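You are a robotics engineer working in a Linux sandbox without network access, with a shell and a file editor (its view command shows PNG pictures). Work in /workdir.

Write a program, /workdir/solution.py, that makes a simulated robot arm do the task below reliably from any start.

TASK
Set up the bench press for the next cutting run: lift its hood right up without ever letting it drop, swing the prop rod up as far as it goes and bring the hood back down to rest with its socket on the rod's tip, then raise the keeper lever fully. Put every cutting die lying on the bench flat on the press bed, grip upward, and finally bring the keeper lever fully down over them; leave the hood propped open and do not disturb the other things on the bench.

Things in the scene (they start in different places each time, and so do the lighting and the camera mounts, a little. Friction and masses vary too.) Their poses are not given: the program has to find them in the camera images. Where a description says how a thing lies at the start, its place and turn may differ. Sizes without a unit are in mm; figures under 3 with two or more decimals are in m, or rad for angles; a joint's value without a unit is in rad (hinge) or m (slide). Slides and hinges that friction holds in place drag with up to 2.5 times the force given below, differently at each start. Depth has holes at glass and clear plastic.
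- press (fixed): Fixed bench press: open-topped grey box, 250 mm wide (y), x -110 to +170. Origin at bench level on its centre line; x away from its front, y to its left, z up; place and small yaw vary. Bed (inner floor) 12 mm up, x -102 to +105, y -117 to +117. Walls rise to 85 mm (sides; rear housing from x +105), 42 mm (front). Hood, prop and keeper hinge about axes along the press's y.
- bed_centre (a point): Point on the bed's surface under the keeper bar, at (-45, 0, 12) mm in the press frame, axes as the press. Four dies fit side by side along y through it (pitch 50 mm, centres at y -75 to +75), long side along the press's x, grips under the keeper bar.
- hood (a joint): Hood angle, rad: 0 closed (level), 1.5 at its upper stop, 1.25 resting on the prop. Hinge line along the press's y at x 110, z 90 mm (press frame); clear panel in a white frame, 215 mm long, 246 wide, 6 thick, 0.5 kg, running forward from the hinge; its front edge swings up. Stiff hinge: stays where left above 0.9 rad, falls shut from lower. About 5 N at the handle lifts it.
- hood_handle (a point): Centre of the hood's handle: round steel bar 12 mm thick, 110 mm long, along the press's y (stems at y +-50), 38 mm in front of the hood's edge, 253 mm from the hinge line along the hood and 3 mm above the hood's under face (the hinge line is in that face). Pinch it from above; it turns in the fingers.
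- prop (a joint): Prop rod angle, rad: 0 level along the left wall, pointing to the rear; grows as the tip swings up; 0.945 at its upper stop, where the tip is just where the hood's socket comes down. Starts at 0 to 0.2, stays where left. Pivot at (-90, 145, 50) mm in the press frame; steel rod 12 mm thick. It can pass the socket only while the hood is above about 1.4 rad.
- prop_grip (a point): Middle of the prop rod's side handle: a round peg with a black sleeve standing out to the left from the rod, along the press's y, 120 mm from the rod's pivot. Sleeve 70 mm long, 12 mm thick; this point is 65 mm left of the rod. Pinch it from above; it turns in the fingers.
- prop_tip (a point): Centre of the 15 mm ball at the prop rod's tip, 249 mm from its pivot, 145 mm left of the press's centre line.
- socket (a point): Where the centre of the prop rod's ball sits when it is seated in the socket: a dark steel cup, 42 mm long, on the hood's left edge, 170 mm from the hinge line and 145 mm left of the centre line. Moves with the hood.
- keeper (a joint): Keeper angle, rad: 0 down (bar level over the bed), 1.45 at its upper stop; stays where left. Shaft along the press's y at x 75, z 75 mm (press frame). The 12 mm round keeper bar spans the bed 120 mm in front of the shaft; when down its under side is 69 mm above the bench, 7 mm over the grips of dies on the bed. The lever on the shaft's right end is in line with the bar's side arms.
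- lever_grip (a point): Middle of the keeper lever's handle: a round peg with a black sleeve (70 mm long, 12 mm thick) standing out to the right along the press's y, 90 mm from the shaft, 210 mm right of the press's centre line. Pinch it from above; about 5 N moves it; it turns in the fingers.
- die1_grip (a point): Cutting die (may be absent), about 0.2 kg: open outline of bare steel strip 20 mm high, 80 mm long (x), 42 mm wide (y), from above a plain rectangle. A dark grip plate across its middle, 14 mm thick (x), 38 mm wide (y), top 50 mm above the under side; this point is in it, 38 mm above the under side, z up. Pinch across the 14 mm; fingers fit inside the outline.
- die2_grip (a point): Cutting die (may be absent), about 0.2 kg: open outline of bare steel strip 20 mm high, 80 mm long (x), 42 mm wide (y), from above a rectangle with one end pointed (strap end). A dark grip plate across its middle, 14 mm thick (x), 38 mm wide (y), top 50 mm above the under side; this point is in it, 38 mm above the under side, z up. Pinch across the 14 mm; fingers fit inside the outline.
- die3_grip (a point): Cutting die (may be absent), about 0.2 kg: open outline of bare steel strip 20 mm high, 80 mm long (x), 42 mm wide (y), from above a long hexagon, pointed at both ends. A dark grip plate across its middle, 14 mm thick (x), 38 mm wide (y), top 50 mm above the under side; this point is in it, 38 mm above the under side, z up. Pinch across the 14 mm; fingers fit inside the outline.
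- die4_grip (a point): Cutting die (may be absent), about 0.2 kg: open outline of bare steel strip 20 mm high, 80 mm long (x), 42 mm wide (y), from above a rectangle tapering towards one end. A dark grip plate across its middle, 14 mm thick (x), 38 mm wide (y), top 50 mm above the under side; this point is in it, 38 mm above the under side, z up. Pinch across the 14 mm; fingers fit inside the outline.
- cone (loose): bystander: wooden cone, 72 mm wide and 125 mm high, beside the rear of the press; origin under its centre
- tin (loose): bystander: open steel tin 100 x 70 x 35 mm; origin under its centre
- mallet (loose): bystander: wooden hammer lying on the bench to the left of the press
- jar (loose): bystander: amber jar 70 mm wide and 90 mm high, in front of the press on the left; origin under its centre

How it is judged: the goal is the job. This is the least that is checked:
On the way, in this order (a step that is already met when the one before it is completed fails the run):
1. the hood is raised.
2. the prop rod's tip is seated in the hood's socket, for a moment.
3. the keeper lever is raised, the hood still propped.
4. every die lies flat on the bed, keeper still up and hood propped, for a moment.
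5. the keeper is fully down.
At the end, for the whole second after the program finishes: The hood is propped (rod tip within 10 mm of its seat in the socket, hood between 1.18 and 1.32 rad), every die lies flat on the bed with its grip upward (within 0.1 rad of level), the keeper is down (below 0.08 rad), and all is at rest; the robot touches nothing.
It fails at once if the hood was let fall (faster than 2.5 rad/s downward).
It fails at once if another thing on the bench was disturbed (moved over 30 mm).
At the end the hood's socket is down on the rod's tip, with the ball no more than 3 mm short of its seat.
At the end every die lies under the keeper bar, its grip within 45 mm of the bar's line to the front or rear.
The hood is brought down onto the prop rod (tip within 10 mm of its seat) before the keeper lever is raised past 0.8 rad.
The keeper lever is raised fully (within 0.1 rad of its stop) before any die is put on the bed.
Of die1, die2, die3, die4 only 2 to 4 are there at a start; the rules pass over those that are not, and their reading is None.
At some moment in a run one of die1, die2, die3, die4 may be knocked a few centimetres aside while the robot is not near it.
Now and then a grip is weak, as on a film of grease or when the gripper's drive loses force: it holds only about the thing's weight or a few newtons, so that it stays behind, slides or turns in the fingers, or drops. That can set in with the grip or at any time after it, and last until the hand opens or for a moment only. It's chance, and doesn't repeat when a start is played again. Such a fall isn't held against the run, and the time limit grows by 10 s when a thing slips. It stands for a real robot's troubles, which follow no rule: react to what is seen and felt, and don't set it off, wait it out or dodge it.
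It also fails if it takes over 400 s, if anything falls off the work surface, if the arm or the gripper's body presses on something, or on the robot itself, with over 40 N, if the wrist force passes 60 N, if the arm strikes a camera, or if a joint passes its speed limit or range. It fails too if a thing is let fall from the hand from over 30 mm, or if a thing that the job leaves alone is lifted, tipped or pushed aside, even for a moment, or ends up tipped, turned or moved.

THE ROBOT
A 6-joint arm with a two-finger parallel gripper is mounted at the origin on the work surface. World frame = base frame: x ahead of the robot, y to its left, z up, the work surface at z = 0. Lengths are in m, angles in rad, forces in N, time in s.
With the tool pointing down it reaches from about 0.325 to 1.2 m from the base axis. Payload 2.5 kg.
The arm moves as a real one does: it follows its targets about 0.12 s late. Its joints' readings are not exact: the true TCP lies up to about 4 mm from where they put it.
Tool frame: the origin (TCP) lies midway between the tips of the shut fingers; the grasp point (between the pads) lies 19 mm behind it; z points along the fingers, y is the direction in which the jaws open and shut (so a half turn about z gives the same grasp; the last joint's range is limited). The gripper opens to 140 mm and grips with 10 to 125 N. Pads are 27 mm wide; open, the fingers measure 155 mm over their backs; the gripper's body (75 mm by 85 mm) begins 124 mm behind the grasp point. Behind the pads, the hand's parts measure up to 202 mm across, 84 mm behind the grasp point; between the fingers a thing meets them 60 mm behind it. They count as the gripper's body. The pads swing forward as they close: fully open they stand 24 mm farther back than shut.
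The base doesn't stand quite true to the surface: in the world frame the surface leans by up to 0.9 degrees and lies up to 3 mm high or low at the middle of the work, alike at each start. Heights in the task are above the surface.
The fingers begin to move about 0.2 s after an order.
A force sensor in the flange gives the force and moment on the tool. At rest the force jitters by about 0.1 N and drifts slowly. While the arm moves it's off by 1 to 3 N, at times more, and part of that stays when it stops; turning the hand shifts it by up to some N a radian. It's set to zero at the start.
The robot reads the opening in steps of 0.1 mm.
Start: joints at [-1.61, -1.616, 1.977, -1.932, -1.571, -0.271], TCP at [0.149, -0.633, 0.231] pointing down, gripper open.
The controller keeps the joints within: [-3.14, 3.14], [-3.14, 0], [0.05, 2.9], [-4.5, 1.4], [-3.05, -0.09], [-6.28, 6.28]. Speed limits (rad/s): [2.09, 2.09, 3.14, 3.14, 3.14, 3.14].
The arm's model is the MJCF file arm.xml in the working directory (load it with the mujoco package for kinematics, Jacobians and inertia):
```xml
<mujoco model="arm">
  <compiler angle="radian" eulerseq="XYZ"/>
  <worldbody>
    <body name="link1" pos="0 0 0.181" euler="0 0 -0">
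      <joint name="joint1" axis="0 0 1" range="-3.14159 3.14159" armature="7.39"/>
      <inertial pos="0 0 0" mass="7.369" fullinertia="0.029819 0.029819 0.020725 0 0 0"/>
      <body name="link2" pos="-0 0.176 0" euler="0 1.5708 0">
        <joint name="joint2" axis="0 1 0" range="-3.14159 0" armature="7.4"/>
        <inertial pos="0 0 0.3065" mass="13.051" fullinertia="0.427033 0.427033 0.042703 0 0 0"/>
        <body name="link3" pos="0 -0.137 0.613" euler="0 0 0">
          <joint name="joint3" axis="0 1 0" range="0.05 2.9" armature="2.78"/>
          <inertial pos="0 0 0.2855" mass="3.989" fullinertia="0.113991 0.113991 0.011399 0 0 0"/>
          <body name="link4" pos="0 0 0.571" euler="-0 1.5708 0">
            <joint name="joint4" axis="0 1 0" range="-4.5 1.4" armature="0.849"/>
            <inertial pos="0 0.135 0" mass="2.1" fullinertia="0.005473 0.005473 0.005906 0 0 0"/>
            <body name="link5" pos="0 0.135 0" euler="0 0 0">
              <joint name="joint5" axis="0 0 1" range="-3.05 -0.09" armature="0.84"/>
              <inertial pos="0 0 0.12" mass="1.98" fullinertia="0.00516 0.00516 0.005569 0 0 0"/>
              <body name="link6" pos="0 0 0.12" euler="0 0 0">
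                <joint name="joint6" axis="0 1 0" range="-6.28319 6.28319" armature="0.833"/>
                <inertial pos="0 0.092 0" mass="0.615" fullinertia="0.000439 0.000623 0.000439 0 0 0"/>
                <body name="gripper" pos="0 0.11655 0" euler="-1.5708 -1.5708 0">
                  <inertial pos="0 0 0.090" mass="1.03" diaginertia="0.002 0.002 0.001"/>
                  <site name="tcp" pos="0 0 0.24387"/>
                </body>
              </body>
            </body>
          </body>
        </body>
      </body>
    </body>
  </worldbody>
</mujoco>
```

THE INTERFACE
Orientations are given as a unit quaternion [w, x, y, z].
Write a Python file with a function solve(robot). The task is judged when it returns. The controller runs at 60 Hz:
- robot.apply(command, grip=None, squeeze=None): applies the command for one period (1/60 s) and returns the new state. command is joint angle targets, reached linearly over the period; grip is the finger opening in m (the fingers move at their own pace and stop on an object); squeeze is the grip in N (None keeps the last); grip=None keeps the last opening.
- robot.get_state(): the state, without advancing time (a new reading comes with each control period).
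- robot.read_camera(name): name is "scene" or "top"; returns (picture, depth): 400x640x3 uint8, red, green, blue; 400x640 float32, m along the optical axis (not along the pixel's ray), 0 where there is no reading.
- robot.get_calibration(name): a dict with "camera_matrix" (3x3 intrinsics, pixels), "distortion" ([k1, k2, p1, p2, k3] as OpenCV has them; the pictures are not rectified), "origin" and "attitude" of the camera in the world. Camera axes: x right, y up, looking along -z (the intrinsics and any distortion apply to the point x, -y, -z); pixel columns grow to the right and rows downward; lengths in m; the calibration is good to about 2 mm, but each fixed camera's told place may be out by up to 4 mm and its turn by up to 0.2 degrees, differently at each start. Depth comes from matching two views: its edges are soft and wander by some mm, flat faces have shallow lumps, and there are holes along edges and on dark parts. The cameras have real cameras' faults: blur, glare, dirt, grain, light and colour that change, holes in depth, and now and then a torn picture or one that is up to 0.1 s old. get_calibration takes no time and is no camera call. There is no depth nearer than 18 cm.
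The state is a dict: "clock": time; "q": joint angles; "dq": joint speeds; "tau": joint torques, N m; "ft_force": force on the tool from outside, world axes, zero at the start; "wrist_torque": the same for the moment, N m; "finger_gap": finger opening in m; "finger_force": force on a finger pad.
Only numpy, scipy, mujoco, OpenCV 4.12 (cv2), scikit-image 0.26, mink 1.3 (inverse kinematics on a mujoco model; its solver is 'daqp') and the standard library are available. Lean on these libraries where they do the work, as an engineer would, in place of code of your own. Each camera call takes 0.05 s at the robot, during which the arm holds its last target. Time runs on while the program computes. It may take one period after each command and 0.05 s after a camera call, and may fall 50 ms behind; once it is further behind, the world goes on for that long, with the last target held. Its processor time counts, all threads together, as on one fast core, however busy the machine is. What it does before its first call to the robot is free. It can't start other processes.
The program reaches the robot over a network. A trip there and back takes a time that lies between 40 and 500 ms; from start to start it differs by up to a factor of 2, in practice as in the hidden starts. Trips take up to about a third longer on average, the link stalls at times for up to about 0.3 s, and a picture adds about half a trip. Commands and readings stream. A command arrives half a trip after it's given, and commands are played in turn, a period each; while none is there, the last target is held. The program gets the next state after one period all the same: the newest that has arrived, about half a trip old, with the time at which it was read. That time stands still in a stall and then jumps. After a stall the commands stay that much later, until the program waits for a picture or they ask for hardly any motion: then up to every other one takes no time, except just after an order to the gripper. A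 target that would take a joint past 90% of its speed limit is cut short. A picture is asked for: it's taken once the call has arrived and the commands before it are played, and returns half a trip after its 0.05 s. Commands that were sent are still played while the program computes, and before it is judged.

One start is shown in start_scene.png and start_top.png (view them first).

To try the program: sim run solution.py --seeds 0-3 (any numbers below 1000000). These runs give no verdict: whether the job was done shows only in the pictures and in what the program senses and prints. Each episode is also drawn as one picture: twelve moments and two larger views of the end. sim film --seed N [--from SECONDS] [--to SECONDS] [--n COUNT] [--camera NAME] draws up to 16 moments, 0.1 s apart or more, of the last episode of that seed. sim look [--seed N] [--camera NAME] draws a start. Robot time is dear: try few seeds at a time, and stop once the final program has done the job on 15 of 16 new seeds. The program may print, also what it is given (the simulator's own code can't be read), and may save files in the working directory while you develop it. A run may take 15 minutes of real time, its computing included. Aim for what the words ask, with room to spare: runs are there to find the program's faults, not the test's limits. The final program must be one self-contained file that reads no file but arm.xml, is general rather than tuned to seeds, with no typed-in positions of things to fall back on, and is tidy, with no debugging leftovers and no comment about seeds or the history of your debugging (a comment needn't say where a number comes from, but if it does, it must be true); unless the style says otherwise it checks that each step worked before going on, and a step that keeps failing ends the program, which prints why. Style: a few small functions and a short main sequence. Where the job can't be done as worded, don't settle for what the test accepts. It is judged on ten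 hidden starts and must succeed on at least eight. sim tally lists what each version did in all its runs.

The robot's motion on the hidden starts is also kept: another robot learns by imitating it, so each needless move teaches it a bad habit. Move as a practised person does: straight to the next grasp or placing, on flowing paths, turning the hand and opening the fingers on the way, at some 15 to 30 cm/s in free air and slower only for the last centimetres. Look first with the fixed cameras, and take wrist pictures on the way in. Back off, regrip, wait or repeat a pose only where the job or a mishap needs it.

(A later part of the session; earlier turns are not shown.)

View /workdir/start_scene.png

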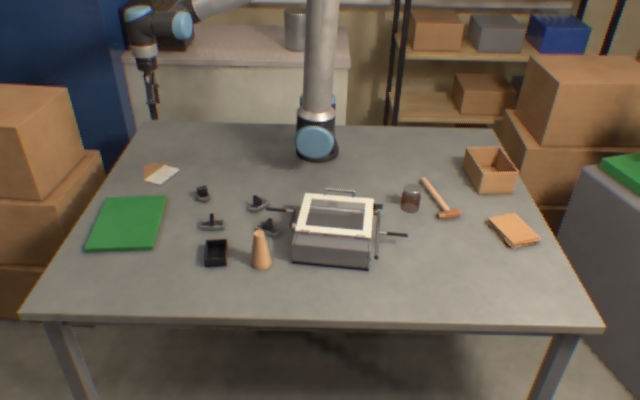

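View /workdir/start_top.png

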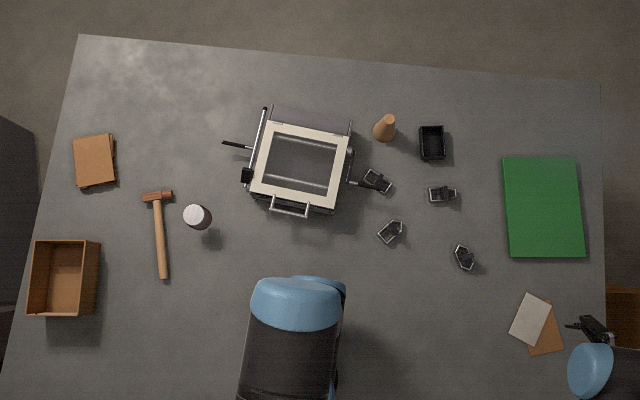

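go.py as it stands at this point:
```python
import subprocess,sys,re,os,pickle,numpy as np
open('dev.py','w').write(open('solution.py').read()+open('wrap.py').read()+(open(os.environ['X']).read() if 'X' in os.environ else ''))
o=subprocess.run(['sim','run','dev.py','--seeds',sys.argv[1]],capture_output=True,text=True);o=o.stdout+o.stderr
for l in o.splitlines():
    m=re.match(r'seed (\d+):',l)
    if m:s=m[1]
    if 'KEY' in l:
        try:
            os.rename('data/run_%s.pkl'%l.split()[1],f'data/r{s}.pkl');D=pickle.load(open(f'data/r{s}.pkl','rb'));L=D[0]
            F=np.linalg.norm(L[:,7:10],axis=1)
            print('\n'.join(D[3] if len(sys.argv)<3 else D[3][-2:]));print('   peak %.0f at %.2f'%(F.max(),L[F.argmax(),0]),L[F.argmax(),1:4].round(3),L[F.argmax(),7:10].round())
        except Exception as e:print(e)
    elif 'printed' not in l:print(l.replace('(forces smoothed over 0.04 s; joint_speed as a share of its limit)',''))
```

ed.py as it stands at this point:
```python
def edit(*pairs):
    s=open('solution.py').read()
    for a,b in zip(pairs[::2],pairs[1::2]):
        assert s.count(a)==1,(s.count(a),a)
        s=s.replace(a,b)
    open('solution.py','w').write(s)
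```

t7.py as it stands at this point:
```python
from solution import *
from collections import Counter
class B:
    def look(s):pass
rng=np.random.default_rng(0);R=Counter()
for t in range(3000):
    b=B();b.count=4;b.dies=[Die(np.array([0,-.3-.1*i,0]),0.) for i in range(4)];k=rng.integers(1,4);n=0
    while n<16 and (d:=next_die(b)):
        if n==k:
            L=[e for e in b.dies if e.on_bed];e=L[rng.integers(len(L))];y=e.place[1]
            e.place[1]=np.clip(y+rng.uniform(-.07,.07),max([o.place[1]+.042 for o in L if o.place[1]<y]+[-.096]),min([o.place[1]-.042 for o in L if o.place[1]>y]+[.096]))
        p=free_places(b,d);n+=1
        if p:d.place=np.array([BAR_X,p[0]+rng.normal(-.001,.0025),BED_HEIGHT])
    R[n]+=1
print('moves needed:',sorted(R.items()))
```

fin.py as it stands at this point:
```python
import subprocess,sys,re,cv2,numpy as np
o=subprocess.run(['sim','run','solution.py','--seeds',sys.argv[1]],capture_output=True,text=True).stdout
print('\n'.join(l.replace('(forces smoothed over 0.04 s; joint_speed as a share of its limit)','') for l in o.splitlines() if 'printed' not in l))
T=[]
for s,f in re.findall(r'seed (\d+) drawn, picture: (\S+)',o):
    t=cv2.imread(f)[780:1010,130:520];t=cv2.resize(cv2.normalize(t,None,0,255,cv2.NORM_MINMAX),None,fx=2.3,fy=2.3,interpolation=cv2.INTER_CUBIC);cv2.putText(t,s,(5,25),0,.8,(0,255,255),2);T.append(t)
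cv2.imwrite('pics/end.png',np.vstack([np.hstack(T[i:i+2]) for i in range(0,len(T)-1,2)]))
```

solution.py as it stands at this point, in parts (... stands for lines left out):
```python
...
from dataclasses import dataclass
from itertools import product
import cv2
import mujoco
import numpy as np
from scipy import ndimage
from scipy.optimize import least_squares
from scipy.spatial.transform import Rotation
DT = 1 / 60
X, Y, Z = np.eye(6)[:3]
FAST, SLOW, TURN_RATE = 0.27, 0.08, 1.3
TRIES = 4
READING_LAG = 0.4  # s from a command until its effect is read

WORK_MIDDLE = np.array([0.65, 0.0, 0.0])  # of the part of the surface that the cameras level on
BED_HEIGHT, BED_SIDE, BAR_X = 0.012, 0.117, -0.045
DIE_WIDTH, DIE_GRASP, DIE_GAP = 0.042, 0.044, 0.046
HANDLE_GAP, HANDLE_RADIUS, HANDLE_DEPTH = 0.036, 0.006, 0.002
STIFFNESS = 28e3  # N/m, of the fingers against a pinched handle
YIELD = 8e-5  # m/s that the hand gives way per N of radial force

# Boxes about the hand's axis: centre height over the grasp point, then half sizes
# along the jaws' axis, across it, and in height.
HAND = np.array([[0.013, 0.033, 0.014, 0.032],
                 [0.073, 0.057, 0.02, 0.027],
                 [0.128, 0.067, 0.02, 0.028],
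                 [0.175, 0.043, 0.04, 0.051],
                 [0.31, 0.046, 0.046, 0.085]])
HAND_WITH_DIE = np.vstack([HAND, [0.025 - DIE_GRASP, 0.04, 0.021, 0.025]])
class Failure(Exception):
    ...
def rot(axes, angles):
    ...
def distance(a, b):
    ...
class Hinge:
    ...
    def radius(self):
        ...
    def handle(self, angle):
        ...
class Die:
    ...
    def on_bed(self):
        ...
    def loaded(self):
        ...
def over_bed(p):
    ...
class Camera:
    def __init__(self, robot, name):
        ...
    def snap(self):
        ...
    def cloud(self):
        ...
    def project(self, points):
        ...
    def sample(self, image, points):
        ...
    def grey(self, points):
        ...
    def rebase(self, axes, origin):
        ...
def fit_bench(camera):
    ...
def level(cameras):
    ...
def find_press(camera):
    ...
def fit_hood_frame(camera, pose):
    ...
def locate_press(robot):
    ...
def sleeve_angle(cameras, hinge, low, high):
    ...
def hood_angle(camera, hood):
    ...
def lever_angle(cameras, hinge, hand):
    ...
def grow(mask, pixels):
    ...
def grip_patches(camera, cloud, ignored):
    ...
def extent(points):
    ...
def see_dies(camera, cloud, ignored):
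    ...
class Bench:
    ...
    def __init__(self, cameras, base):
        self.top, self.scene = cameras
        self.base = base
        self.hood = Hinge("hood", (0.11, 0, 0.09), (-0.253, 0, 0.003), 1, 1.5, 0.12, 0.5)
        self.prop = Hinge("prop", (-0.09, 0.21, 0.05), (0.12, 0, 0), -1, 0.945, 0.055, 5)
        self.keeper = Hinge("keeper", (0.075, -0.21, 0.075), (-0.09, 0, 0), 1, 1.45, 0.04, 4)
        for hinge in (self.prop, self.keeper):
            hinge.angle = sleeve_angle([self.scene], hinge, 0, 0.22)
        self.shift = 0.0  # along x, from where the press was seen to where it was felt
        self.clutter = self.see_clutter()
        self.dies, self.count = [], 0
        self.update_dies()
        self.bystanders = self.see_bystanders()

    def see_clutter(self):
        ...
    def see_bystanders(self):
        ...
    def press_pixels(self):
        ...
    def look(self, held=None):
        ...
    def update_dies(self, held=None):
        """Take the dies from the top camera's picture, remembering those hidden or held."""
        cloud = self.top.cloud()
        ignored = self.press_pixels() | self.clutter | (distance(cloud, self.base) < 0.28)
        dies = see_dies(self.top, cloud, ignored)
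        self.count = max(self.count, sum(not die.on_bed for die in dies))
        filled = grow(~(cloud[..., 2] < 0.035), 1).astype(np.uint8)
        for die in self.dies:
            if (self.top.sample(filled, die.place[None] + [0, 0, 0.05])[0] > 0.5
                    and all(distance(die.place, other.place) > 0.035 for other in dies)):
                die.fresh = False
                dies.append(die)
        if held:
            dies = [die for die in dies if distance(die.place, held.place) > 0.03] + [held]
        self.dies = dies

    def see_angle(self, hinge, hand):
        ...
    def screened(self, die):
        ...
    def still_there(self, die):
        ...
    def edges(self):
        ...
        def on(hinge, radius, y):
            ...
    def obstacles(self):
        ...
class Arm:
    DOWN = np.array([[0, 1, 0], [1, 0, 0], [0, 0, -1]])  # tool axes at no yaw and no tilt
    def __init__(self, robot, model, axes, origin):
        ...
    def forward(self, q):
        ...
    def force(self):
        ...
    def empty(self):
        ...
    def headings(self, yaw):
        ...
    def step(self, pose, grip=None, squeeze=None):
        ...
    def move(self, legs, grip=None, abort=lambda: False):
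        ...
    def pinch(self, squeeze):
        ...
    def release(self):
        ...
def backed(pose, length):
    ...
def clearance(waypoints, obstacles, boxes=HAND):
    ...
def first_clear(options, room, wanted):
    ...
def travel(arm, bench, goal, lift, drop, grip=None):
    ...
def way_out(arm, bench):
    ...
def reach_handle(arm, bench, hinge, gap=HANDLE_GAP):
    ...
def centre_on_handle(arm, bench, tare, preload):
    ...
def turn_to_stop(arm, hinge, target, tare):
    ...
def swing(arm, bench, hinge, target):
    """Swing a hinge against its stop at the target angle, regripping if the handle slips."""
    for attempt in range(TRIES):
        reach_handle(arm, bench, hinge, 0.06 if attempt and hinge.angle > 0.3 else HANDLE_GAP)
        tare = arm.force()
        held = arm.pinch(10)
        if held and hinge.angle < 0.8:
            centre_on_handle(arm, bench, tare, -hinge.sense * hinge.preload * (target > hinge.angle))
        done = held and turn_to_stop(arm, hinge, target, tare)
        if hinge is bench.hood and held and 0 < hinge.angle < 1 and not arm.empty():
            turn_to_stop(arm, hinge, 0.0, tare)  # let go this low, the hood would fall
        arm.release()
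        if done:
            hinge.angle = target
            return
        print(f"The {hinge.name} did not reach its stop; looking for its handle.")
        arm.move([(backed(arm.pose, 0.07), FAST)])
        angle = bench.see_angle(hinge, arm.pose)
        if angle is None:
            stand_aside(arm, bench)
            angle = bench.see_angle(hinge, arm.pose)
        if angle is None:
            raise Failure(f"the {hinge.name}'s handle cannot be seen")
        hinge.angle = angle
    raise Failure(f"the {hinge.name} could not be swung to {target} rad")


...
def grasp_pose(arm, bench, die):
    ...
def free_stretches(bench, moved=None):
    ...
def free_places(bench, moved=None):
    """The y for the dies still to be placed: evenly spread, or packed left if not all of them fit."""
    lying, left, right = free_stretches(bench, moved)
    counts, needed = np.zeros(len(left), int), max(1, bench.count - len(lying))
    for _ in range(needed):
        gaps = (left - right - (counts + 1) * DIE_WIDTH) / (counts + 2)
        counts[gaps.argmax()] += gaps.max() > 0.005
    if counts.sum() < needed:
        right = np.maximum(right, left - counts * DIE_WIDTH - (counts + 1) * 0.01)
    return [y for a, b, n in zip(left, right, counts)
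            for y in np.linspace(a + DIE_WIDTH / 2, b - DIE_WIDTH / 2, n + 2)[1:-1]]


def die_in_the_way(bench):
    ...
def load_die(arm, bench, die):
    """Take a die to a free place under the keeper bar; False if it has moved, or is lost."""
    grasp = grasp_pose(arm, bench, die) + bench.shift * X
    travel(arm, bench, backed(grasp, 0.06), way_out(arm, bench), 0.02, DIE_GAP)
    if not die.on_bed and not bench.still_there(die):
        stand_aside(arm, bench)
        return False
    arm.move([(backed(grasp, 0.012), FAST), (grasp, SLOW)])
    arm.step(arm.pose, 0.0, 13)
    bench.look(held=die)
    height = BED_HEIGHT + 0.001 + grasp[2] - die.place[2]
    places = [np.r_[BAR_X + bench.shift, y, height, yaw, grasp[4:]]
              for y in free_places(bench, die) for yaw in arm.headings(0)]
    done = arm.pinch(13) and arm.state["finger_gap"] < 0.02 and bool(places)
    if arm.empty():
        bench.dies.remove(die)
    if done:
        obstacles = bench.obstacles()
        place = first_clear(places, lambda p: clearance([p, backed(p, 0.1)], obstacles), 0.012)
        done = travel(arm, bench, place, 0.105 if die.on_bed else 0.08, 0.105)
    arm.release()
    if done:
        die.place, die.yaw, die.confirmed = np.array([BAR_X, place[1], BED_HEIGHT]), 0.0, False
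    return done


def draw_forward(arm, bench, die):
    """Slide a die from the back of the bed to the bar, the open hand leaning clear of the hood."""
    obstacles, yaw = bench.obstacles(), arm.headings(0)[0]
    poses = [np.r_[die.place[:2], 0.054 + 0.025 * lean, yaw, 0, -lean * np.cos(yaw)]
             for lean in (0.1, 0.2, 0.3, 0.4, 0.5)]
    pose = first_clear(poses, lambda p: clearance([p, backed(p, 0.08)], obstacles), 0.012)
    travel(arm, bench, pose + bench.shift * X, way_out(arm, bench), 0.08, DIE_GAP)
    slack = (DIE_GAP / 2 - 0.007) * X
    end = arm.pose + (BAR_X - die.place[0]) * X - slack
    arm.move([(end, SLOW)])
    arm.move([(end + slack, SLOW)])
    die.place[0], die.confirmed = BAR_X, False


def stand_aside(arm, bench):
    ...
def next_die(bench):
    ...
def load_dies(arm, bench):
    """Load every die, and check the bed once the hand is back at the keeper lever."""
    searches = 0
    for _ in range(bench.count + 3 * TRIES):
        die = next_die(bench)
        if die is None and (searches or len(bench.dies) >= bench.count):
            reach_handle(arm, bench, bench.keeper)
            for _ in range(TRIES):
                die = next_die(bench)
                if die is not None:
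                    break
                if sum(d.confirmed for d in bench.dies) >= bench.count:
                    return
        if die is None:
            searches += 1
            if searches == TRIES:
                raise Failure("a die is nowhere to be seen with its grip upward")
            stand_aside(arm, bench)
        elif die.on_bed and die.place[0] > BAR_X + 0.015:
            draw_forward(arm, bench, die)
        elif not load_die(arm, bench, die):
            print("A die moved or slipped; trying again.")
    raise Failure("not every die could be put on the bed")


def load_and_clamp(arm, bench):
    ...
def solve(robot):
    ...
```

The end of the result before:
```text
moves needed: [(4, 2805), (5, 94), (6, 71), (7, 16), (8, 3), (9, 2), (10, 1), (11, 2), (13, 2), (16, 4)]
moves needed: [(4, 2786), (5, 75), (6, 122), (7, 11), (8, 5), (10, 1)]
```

```bash
cd /workdir; python go.py 111 | grep -v -E "shift|turn (hood|prop)" | cut -c1-170 | head -50
```

```text
seed 111: ran (105.77 s, 0.34 s of it while the program computed)
  peaks : {'wrist_N': 35.98, 'joint_speed': 0.38}
 16.67 look 2 (83 -323 0 -10) (-115 -376 0 -80) (-235 -348 0 -56)
 30.27 turn keeper 0.000->1.474 True T 4.4 Fr [-18  -2  -6  -6  -5  -2   2   7  10   8   2   0  -1   5] max 19 pinch 22
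 30.39 look 3 (83 -323 0 -10 hid) (-115 -376 0 -80 hid) (-235 -348 0 -56 hid)
 33.77 look 5 (-7 -229 0 -72) (-115 -376 0 -80 hid) (-235 -348 0 -56 hid) (83 -323 0 -10 hid)
 38.87 die [ 0.084 -0.324  0.   ] -> [-0.043  0.069  0.057 -3.142  0.     0.   ] True Fmax 22 Fend [-0.9 -0.5 -2.1]
 38.87 look 6 (-6 -227 0 -65) (-114 -376 0 -78) (-235 -348 0 -51) (-45 69 12 0 hid)
 43.05 look 8 (-44 72 12 3) (-114 -376 0 -78 hid) (-235 -348 0 -51 hid) (-6 -227 0 -65 hid)
 47.32 die [-0.007 -0.227  0.   ] -> [-0.043  0.002  0.057 -3.142  0.     0.   ] True Fmax 11 Fend [ 0.6  0.4 -1.3]
 47.32 look 9 (-114 -378 0 -77) (-235 -349 0 -56) (-44 72 12 3 hid) (-45 2 12 0 hid)
 52.02 look 11 (-40 -1 12 -9) (-44 71 12 6) (-114 -377 0 -83) (-235 -349 0 -56 hid)
 56.33 die [-0.235 -0.349  0.   ] -> [-0.043 -0.07   0.057 -3.142  0.     0.   ] True Fmax 7 Fend [ 0.3  0.1 -1.4]
 56.33 look 12 (-44 74 12 10) (-115 -375 0 -80) (-40 -1 12 -9 hid) (-45 -69 12 0 hid)
 60.64 look 14 (-44 -70 12 13) (-41 -4 12 2) (-44 73 12 5) (-115 -375 0 -80 hid)
 61.45 die [-0.115 -0.375  0.   ] -> [-0.113 -0.375  0.044 -4.541  0.     0.   ] False Fmax 5 Fend [-2.3 -3.2  1.4]
 61.45 look 15 (-46 -72 12 0) (-45 71 12 -3) (-41 -4 12 2 hid) (-115 -375 0 -80 hid)
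 64.52 look 17 (-44 -72 12 3) (-41 -6 12 -6) (-43 71 12 6) (-115 -375 0 -80 hid)
 65.35 die [-0.115 -0.375  0.   ] -> [-0.113 -0.375  0.044 -4.541  0.     0.   ] False Fmax 5 Fend [-2.  -2.8  2. ]
 65.35 look 18 (-44 -70 12 2) (-41 -4 12 -1) (-44 71 12 5) (-115 -375 0 -80 hid)
 68.19 look 20 (-45 -71 12 3) (-42 0 12 0) (-45 72 12 0) (-115 -375 0 -80 hid)
 69.15 die [-0.115 -0.375  0.   ] -> [-0.113 -0.375  0.044 -4.541  0.     0.   ] False Fmax 5 Fend [-1.5 -2.8  1.4]
 69.15 look 21 (-44 -71 12 6) (-41 -3 12 -7) (-44 71 12 7) (-115 -375 0 -80 hid)
 72.28 look 23 (-46 -69 12 2) (-41 0 12 3) (-44 71 12 13) (-115 -375 0 -80 hid)
 73.12 die [-0.115 -0.375  0.   ] -> [-0.113 -0.375  0.044 -4.541  0.     0.   ] False Fmax 5 Fend [-1.4 -3.2  1.3]
 73.12 look 24 (-46 -71 12 6) (-44 -4 12 -2) (-45 73 12 13) (-115 -375 0 -80 hid)
 76.07 look 26 (-45 -70 12 0) (-42 -4 12 1) (-43 72 12 7) (-115 -375 0 -80 hid)
 76.87 die [-0.115 -0.375  0.   ] -> [-0.113 -0.375  0.044 -4.541  0.     0.   ] False Fmax 14 Fend [-3.1 -2.1  1.6]
 76.87 look 27 (-43 -67 12 9) (-41 -2 12 0) (-45 73 12 2) (-115 -375 0 -80 hid)
 79.83 look 29 (-42 -69 12 6) (-41 -5 12 2) (-44 73 12 5) (-115 -375 0 -80 hid)
 80.67 die [-0.115 -0.375  0.   ] -> [-0.113 -0.375  0.044 -4.541  0.     0.   ] False Fmax 6 Fend [-2.2 -3.   1.9]
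 80.67 look 30 (-43 -71 12 -1) (-44 73 12 4) (-41 -5 12 2 hid) (-115 -375 0 -80 hid)
 83.67 look 32 (-45 -72 12 1) (-40 -6 12 -4) (-44 73 12 5) (-115 -375 0 -80 hid)
 84.57 die [-0.115 -0.375  0.   ] -> [-0.113 -0.375  0.044 -4.541  0.     0.   ] False Fmax 13 Fend [-2.  -2.3  1.6]
 84.57 look 33 (-45 -70 12 0) (-38 -1 12 1) (-44 74 12 -1) (-115 -375 0 -80 hid)
 87.41 look 35 (-46 -72 12 7) (-42 -5 12 -1) (-45 71 12 2) (-115 -375 0 -80 hid)
 88.28 die [-0.115 -0.375  0.   ] -> [-0.113 -0.375  0.044 -4.541  0.     0.   ] False Fmax 6 Fend [-1.9 -2.8  1.6]
 88.28 look 36 (-45 -71 12 9) (-42 -5 12 -8) (-40 71 12 -7) (-115 -375 0 -80 hid)
 91.12 look 38 (-43 -73 12 -2) (-41 -3 12 -6) (-44 73 12 2) (-115 -375 0 -80 hid)
 91.97 die [-0.115 -0.375  0.   ] -> [-0.113 -0.375  0.044 -4.541  0.     0.   ] False Fmax 5 Fend [-2.5 -3.5  1.1]
 91.97 look 39 (-47 -70 12 0) (-39 -5 12 -1) (-45 73 12 3) (-115 -375 0 -80 hid)
 94.84 look 41 (-45 -72 12 1) (-42 -4 12 1) (-44 70 12 2) (-115 -375 0 -80 hid)
 95.78 die [-0.115 -0.375  0.   ] -> [-0.113 -0.375  0.044 -4.541  0.     0.   ] False Fmax 5 Fend [-1.8 -3.4  1.2]
 95.78 look 42 (-44 -73 12 9) (-42 -4 12 -1) (-44 74 12 -5) (-115 -375 0 -80 hid)
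 98.66 look 44 (-45 -70 12 5) (-40 -4 12 -7) (-45 72 12 4) (-115 -375 0 -80 hid)
 99.47 die [-0.115 -0.375  0.   ] -> [-0.113 -0.375  0.044 -4.541  0.     0.   ] False Fmax 13 Fend [-2.6 -3.2  0.9]
 99.47 look 45 (-46 -69 12 -1) (-41 -3 12 -2) (-44 72 12 10) (-115 -375 0 -80 hid)
102.42 look 47 (-45 -69 12 8) (-42 -3 12 0) (-43 72 12 11) (-115 -375 0 -80 hid)
103.21 die [-0.115 -0.375  0.   ] -> [-0.113 -0.375  0.044 -4.541  0.     0.   ] False Fmax 5 Fend [-2.  -3.3  0.9]
103.21 look 48 (-44 -70 12 5) (-41 -2 12 -2) (-43 72 12 1) (-115 -375 0 -80 hid)
```

```bash
cd /workdir; python - <<'E'
from ed import edit
edit("        self.dies, self.count = [], 0\n","        self.dies, self.count, self.carried_in = [], FEWEST_DIES, 0\n",
"max(self.count, sum(not die.on_bed for die in dies))","max(self.count, self.carried_in + sum(not die.on_bed for die in dies))",
"DIE_WIDTH, DIE_GRASP, DIE_GAP =","FEWEST_DIES, MOST_DIES = 2, 4\nDIE_WIDTH, DIE_GRASP, DIE_GAP =",
"    counts, needed = np.zeros(len(left), int), max(1, bench.count - len(lying))\n",
"    expected = min(max(bench.count, len(bench.dies)), MOST_DIES)\n    counts, needed = np.zeros(len(left), int), max(1, expected - len(lying))\n",
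"        die.place, die.yaw, die.confirmed =","        bench.carried_in += not die.on_bed\n        die.place, die.yaw, die.confirmed =",
'print("A die moved or slipped; trying again.")','print("A die did not reach the bed; trying again.")',
"""        stand_aside(arm, bench)
        return False
""","""        print("A die is not seen where it was.")
        stand_aside(arm, bench)
        return False
""",
"            draw_forward(arm, bench, die)\n",'            print("A die lies behind the keeper bar; drawing it forward.")\n            draw_forward(arm, bench, die)\n')
E
python t7.py; python fin.py 111,200-204
```

View /workdir/pics/end.png

```text
moves needed: [(4, 2786), (5, 75), (6, 122), (7, 11), (8, 5), (10, 1)]
seed 111: ran (86.99 s, 0.28 s of it while the program computed)
  peaks : {'wrist_N': 36.05, 'joint_speed': 0.4}
    A die did not reach the bed; trying again.
    A die did not reach the bed; trying again.
    The press is set up with 4 dies.
seed 200: ran (58.88 s, 0.23 s of it while the program computed)
  peaks : {'wrist_N': 30.39, 'joint_speed': 0.42}
    The press is set up with 2 dies.
seed 201: ran (66.0 s, 0.22 s of it while the program computed)
  peaks : {'wrist_N': 27.68, 'joint_speed': 0.38}
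    The press is set up with 3 dies.
seed 202: ran (68.17 s, 0.22 s of it while the program computed)
  peaks : {'wrist_N': 26.33, 'joint_speed': 0.53}
    The press is set up with 3 dies.
seed 203: ran (97.05 s, 0.22 s of it while the program computed)
  peaks : {'wrist_N': 23.35, 'joint_speed': 0.46}
    Stopped: a die is nowhere to be seen with its grip upward.
seed 204: ran (70.14 s, 0.2 s of it while the program computed)
  peaks : {'wrist_N': 27.1, 'joint_speed': 0.44}
    The press is set up with 3 dies.
seed 111 drawn, picture: /workdir/pics/film_76_111.png
seed 200 drawn, picture: /workdir/pics/film_76_200.png
seed 201 drawn, picture: /workdir/pics/film_76_201.png
seed 202 drawn, picture: /workdir/pics/film_76_202.png
seed 203 drawn, picture: /workdir/pics/film_76_203.png
seed 204 drawn, picture: /workdir/pics/film_76_204.png
6 run
```

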